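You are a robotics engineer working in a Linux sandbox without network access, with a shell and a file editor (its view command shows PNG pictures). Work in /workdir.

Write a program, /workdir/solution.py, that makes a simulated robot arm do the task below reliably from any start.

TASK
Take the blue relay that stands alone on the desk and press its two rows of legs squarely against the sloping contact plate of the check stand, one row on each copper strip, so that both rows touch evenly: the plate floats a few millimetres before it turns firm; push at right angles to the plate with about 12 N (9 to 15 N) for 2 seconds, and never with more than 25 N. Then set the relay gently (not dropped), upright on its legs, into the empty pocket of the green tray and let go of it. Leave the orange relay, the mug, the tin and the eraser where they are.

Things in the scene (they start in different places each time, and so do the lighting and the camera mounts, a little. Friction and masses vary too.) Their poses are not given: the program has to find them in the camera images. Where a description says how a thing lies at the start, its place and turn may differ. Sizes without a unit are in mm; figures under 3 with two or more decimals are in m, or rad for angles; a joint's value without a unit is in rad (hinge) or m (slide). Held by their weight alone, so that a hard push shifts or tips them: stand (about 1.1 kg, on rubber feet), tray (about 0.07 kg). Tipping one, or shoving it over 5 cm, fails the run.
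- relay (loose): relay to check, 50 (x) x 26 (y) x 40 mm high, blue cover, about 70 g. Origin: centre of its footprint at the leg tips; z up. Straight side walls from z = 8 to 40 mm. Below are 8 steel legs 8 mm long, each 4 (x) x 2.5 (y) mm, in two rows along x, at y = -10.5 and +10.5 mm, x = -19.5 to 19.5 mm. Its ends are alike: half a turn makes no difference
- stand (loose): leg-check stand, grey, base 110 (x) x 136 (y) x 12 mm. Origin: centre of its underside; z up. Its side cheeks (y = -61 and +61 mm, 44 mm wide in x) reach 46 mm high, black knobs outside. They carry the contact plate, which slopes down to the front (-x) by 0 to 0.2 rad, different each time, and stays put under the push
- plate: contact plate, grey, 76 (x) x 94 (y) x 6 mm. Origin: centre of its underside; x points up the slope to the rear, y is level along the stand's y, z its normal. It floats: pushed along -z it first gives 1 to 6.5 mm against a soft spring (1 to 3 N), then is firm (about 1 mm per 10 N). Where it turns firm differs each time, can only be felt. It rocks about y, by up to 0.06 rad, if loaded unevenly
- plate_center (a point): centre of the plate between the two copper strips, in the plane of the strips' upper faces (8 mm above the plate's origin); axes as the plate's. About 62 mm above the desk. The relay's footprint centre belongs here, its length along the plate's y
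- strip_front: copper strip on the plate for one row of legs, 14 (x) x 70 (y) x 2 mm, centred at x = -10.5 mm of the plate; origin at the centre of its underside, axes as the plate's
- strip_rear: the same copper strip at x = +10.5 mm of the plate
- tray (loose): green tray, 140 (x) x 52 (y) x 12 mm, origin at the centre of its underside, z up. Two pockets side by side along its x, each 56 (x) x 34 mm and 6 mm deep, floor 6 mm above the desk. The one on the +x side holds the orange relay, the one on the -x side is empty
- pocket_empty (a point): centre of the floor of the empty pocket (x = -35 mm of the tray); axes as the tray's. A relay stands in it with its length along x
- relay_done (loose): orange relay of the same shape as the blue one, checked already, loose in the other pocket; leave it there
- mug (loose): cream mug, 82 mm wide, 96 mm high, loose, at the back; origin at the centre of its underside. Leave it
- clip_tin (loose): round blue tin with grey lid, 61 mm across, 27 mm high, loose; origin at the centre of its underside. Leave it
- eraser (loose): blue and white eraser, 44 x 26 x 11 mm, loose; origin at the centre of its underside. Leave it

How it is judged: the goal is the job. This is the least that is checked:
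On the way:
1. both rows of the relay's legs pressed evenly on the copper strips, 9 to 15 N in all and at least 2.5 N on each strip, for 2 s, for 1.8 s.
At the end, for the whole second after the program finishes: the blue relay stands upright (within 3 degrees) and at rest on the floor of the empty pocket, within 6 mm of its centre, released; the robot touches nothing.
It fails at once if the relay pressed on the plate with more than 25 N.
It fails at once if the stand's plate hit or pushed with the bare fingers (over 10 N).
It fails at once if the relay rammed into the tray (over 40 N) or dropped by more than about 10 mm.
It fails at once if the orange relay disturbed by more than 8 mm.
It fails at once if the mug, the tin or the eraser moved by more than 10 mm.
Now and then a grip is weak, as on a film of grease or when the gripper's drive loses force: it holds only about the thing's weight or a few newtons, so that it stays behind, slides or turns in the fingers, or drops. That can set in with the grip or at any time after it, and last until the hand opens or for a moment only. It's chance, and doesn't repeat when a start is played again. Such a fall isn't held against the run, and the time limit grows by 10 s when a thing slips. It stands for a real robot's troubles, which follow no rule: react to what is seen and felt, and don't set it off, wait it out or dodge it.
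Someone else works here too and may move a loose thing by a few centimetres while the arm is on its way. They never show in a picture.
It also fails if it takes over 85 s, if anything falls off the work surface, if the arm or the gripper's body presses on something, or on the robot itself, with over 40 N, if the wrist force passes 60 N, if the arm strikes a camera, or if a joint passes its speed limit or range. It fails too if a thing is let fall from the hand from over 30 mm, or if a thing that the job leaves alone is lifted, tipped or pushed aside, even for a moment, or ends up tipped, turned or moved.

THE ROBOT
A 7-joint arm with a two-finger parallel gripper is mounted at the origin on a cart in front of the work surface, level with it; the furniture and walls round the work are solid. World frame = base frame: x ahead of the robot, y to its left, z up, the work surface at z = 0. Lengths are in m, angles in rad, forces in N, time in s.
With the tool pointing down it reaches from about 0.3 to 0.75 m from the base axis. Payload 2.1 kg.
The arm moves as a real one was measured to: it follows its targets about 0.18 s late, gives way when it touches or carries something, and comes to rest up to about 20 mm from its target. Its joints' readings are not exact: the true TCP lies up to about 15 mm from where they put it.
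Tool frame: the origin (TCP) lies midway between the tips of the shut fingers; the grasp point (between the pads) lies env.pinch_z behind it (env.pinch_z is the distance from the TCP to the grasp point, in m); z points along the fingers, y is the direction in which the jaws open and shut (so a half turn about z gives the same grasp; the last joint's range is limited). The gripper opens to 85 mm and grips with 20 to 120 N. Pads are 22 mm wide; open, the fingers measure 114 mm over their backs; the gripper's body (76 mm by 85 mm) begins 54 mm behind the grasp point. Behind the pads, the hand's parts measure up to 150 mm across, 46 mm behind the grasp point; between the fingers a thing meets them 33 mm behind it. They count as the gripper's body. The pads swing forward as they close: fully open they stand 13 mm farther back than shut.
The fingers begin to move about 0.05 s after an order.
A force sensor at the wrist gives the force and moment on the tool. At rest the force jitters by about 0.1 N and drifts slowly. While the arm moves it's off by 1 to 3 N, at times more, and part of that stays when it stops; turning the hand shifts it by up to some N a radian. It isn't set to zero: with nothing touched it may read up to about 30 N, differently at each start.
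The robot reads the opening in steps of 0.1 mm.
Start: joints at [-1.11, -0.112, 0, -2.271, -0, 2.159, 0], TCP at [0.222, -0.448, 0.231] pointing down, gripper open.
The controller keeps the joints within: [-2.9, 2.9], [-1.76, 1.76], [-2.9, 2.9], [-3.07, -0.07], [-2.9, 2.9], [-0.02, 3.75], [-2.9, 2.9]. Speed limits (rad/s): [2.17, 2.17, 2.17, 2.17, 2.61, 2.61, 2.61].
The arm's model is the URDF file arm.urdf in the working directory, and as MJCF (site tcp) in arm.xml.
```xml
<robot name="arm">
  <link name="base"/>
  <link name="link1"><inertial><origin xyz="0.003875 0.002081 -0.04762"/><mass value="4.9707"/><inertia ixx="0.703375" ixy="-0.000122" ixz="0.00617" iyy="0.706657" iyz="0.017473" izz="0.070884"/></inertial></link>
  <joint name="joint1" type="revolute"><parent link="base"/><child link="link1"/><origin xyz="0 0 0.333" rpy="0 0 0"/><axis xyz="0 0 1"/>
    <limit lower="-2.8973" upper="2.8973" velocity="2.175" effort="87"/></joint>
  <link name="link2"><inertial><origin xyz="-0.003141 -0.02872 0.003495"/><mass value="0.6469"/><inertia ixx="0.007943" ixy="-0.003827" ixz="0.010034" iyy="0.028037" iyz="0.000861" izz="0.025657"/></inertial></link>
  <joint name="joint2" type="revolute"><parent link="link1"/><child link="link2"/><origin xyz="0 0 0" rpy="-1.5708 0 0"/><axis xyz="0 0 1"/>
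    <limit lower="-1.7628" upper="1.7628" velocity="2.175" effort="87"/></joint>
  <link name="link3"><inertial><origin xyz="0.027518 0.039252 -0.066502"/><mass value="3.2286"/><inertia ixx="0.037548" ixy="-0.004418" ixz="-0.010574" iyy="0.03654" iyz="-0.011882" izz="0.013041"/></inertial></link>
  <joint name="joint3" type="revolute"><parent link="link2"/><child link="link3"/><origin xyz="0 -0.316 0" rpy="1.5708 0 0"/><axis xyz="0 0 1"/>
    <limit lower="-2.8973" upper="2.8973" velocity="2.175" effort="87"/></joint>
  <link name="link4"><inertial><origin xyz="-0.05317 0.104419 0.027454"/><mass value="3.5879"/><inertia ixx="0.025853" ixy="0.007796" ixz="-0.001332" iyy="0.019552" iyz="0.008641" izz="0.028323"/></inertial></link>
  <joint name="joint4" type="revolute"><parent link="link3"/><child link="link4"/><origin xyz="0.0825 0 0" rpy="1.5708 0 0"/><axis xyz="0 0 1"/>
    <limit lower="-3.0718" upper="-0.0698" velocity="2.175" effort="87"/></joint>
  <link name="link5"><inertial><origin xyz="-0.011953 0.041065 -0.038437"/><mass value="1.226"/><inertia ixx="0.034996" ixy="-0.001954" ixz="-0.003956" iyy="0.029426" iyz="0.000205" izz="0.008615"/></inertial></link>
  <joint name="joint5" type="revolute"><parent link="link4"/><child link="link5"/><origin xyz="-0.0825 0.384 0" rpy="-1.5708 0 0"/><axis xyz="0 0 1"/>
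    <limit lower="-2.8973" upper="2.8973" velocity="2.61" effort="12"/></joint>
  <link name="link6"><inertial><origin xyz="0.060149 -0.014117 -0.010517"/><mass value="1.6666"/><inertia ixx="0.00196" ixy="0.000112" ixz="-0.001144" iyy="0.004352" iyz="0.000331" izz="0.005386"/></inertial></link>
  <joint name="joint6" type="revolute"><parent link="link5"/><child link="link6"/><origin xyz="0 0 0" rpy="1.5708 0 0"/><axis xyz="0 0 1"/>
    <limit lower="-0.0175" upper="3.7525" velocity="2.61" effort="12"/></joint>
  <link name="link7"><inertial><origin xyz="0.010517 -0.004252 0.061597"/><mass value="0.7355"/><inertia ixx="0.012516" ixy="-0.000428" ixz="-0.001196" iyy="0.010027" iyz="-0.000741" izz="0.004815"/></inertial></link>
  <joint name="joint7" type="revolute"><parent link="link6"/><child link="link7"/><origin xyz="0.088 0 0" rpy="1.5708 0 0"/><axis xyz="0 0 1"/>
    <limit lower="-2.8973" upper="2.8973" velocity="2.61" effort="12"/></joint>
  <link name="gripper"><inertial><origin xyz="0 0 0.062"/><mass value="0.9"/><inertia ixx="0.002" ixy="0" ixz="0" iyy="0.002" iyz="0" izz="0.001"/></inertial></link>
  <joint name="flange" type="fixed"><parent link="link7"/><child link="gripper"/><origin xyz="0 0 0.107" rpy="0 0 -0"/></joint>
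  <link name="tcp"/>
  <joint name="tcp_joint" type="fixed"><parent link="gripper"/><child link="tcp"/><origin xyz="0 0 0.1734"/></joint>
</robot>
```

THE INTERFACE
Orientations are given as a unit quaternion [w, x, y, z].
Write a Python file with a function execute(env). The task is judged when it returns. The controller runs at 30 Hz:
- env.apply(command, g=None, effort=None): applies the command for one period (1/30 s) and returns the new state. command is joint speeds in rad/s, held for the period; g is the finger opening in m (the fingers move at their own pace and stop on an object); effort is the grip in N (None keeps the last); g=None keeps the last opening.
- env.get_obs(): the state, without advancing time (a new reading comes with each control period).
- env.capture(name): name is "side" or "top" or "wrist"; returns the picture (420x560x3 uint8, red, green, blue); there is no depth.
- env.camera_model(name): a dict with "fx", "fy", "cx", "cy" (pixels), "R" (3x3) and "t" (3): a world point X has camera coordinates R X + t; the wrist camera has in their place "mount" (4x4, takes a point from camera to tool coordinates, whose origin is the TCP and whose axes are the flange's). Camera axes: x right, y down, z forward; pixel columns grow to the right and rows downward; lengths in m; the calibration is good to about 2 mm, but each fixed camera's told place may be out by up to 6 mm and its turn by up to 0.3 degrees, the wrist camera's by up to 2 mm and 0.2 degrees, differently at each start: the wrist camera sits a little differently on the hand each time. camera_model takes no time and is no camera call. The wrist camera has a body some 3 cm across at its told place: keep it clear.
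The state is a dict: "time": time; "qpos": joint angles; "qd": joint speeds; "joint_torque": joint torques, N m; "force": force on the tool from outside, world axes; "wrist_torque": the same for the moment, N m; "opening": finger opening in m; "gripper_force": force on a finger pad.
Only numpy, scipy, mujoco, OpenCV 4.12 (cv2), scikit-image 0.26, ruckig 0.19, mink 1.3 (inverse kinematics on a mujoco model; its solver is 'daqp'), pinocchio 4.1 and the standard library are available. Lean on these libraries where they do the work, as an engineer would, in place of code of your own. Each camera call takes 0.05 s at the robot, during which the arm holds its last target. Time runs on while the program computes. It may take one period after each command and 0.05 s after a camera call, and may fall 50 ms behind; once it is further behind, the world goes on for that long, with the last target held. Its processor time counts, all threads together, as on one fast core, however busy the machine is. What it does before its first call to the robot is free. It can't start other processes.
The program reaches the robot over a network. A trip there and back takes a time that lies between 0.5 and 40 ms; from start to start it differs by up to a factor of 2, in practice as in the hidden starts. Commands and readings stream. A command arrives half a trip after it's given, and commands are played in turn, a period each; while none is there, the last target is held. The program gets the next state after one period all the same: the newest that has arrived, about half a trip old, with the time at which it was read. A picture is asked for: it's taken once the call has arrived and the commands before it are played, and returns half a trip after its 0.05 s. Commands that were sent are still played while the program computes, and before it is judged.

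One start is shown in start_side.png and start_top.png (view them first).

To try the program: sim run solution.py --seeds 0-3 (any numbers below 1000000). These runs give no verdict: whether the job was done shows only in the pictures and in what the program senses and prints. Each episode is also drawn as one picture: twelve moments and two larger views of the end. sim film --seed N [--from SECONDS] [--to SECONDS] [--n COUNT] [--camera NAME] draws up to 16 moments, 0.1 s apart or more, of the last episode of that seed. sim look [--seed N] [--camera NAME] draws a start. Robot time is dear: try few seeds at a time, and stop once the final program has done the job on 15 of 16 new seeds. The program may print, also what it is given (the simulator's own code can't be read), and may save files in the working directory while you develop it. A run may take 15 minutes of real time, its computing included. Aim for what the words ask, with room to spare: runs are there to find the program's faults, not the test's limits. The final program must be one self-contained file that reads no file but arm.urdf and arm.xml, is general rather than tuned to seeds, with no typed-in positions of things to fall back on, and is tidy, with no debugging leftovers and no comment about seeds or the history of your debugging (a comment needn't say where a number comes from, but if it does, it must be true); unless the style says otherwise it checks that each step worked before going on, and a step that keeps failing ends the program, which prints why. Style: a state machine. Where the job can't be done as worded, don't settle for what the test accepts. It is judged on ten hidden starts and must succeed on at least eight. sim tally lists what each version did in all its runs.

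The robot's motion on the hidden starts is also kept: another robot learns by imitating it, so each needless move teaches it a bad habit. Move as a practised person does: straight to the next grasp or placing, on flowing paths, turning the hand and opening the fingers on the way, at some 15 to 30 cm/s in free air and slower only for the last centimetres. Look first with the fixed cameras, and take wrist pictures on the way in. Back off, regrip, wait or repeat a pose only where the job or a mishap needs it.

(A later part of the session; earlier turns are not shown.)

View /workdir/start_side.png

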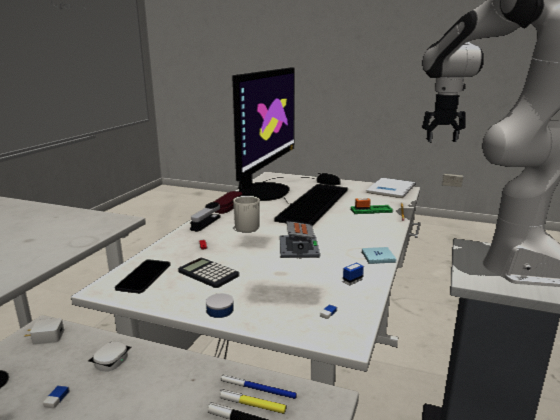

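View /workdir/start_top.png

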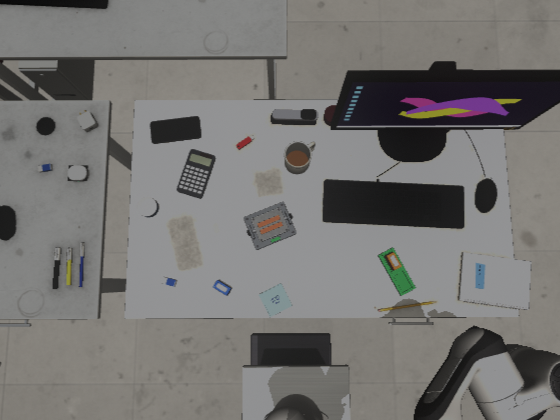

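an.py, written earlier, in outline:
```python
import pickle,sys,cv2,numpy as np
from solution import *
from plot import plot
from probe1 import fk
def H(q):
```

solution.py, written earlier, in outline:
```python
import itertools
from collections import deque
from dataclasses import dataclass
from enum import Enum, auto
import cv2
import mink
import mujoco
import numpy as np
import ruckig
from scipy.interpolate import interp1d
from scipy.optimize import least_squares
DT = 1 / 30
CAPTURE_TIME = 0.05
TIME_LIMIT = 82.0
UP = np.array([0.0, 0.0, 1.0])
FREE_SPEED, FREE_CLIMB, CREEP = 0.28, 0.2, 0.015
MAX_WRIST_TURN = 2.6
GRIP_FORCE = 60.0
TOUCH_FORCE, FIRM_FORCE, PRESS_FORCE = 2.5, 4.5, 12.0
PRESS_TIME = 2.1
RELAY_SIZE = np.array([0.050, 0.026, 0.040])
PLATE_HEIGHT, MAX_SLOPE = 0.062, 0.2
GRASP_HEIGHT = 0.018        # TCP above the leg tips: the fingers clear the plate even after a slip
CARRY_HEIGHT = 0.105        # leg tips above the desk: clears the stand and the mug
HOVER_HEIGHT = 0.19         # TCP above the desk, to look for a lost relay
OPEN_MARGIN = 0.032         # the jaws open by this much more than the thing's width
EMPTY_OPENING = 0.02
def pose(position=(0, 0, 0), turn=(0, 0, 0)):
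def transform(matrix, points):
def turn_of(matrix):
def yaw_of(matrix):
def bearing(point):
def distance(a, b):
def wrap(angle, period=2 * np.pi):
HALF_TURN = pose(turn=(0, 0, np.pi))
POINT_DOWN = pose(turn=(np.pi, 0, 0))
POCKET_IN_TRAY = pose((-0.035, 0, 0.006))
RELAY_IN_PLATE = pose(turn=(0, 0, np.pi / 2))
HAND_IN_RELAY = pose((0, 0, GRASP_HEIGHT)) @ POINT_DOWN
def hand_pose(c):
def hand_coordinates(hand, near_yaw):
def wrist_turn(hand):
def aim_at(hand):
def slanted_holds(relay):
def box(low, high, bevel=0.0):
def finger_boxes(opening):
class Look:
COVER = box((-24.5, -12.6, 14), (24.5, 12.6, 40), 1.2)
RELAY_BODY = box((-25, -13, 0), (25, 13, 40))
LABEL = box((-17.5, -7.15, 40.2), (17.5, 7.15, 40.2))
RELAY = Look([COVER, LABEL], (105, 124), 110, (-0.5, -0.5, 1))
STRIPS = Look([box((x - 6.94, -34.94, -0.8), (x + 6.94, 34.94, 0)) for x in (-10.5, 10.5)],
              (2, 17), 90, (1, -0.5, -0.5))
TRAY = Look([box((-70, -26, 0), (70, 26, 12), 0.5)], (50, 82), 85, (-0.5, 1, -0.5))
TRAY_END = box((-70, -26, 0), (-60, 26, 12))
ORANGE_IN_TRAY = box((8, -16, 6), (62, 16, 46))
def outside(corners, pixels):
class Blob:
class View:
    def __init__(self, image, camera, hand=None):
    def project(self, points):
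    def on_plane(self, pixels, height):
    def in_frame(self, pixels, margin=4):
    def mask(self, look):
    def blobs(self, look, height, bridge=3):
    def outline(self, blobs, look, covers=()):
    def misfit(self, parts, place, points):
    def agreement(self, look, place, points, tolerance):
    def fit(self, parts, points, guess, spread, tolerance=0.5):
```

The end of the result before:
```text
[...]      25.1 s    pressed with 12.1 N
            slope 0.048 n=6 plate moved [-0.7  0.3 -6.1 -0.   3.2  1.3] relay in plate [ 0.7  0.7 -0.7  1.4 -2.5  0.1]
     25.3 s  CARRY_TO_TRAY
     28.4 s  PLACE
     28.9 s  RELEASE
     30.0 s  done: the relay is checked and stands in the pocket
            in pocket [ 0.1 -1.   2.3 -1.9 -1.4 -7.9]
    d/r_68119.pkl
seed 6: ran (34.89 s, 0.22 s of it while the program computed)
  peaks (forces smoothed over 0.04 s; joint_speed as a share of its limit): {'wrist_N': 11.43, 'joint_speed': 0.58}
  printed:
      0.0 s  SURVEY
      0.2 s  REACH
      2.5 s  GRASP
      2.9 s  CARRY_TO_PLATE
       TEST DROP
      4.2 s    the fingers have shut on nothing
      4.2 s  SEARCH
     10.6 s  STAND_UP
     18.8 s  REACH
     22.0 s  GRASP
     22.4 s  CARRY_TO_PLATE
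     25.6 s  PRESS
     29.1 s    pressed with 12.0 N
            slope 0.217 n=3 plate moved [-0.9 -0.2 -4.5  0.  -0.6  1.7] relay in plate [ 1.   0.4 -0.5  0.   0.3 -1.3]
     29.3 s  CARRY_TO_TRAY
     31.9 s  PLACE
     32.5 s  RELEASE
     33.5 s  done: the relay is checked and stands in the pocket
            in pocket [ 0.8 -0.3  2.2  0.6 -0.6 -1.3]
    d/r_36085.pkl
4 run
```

```bash
cd /workdir; sim film --seed 3 --from 3.5 --to 23 --n 16; cat > t15.py <<'E'
from an import *
import solution as S
ims=[]
for f,ts in(('66803',(4,11.2)),('36085',(4.1,10.7))):
    D=pickle.load(open('d/r_%s.pkl'%f,'rb'))
    for n,im,a,b,k in D['IM']:
        if n=='wrist' and ts[0]<a['time']<ts[1]:
            hand=H(a['qpos']);v=View(im,D['cams'][n],hand);ls=[];o=S.relay_likeness
            S.relay_likeness=lambda *x:(ls.append(o(*x)),ls[-1])[1]
            r=S.recognise_relay(v,[transform(hand,x) for x in finger_boxes(a['opening'])]);S.relay_likeness=o
            print(f,a['time'],np.array(ls)*100,None if r is None else six(r));ims.append(im)
ims+=[ims[0]*0]*9;cv2.imwrite('pics/W.png',np.vstack([np.hstack(ims[i:i+3]) for i in (0,3,6)])[:,:,::-1])
E
python3 t15.py; ls -t pics | head -3
```

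View /workdir/pics/W.png

```text
picture: /workdir/pics/part_0_3.png
66803 4.3333 [12.8 39.2 52.8 29.3 44.5 41.  41.4] None
66803 5.2167 [48.6 36.5 59.3 39.5 34.  44.2 32.8] None
66803 10.0833 [53.2 65.8 61.3 41.6 45.9 43.7 48.5] None
66803 10.2833 [52.9 68.4 62.1 41.9 45.2 43.  48.4] None
66803 11.0667 [52.2 90.5 64.8 44.4 49.5 43.4 47.6] [ 563.2  -57.3   12.8 1531.6   74.4   71.2]
36085 4.4917 [59.8 91.8 59.6 35.8 60.  64.4 73. ] [  615.7  -261.2    31.   1282.6 -1095.9 -1094.2]
36085 5.375 [] None
36085 10.5833 [52.9 86.4 56.8 43.6 28.7 50.8 54. ] [  617.5  -263.     27.8  1261.6 -1099.1 -1089.2]
W.png
part_0_3.png
film_32_6.png
```

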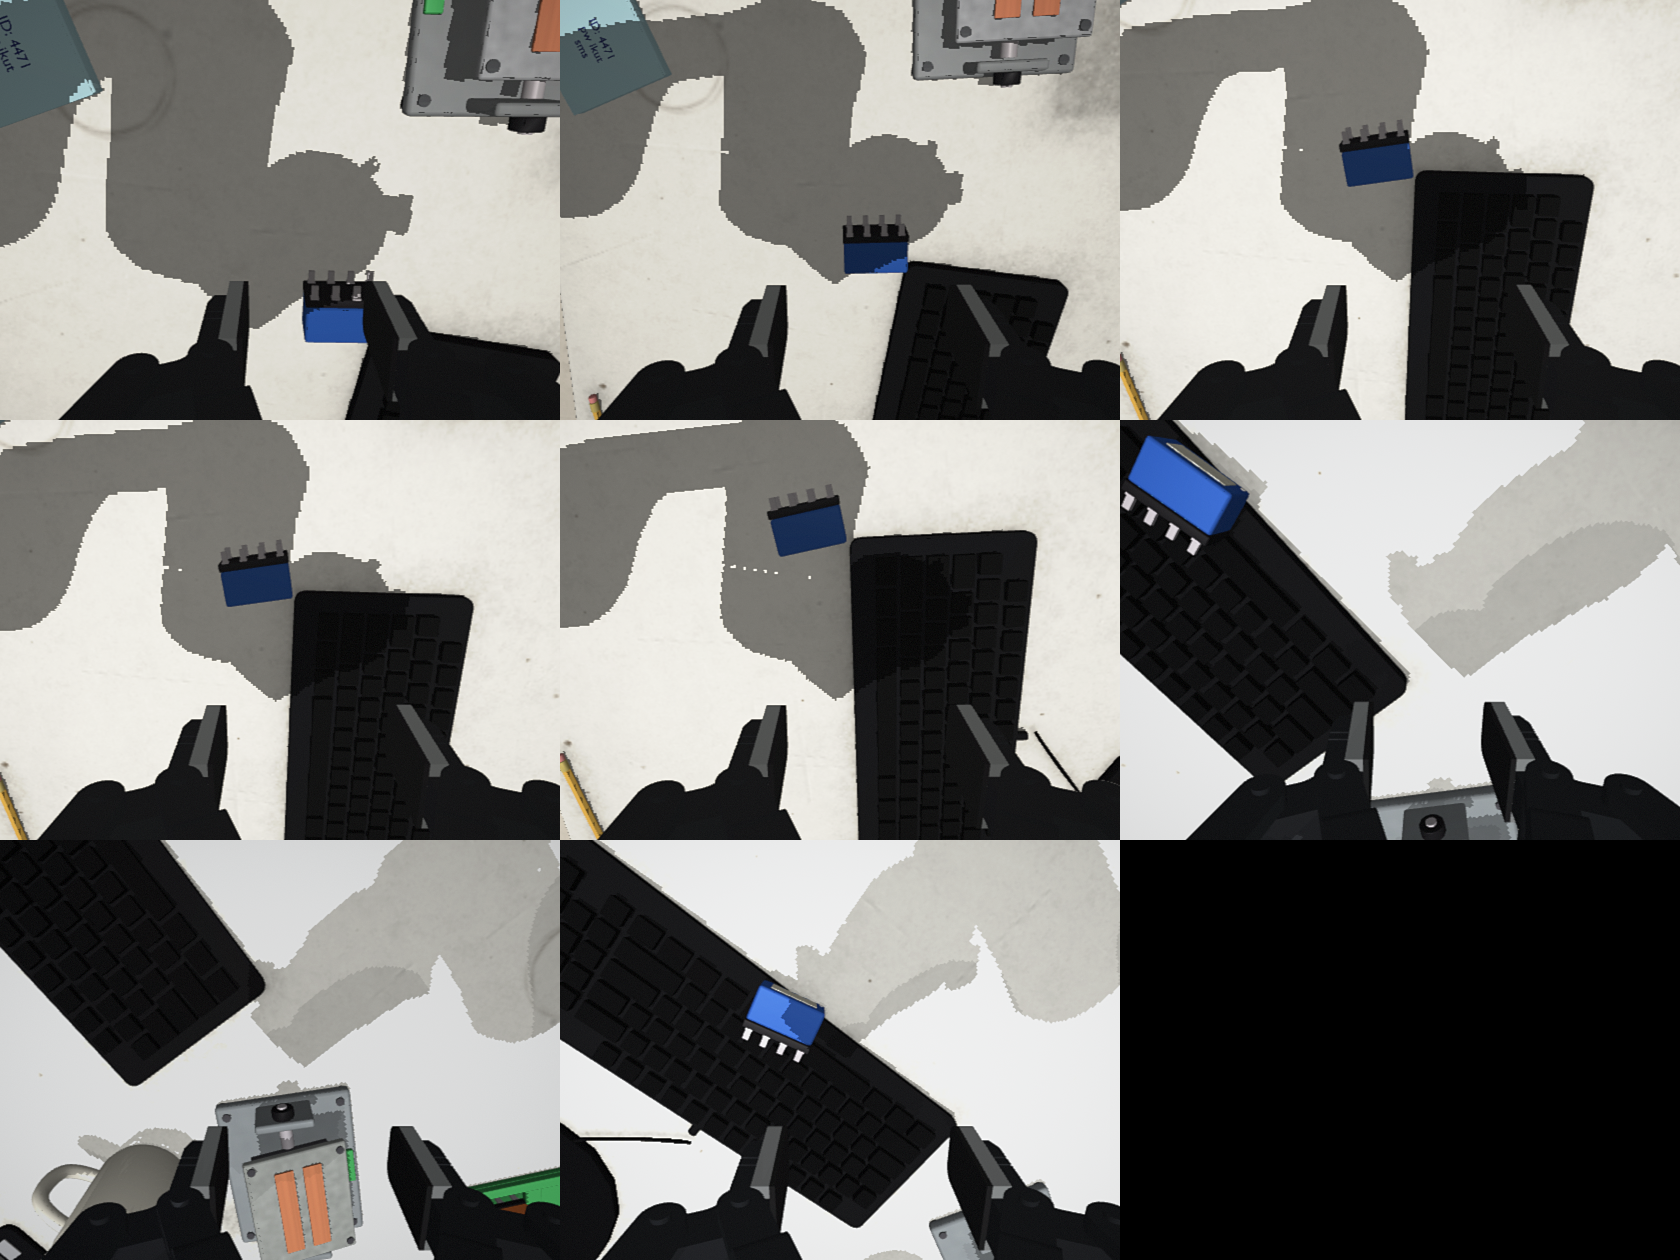

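View /workdir/pics/part_0_3.png

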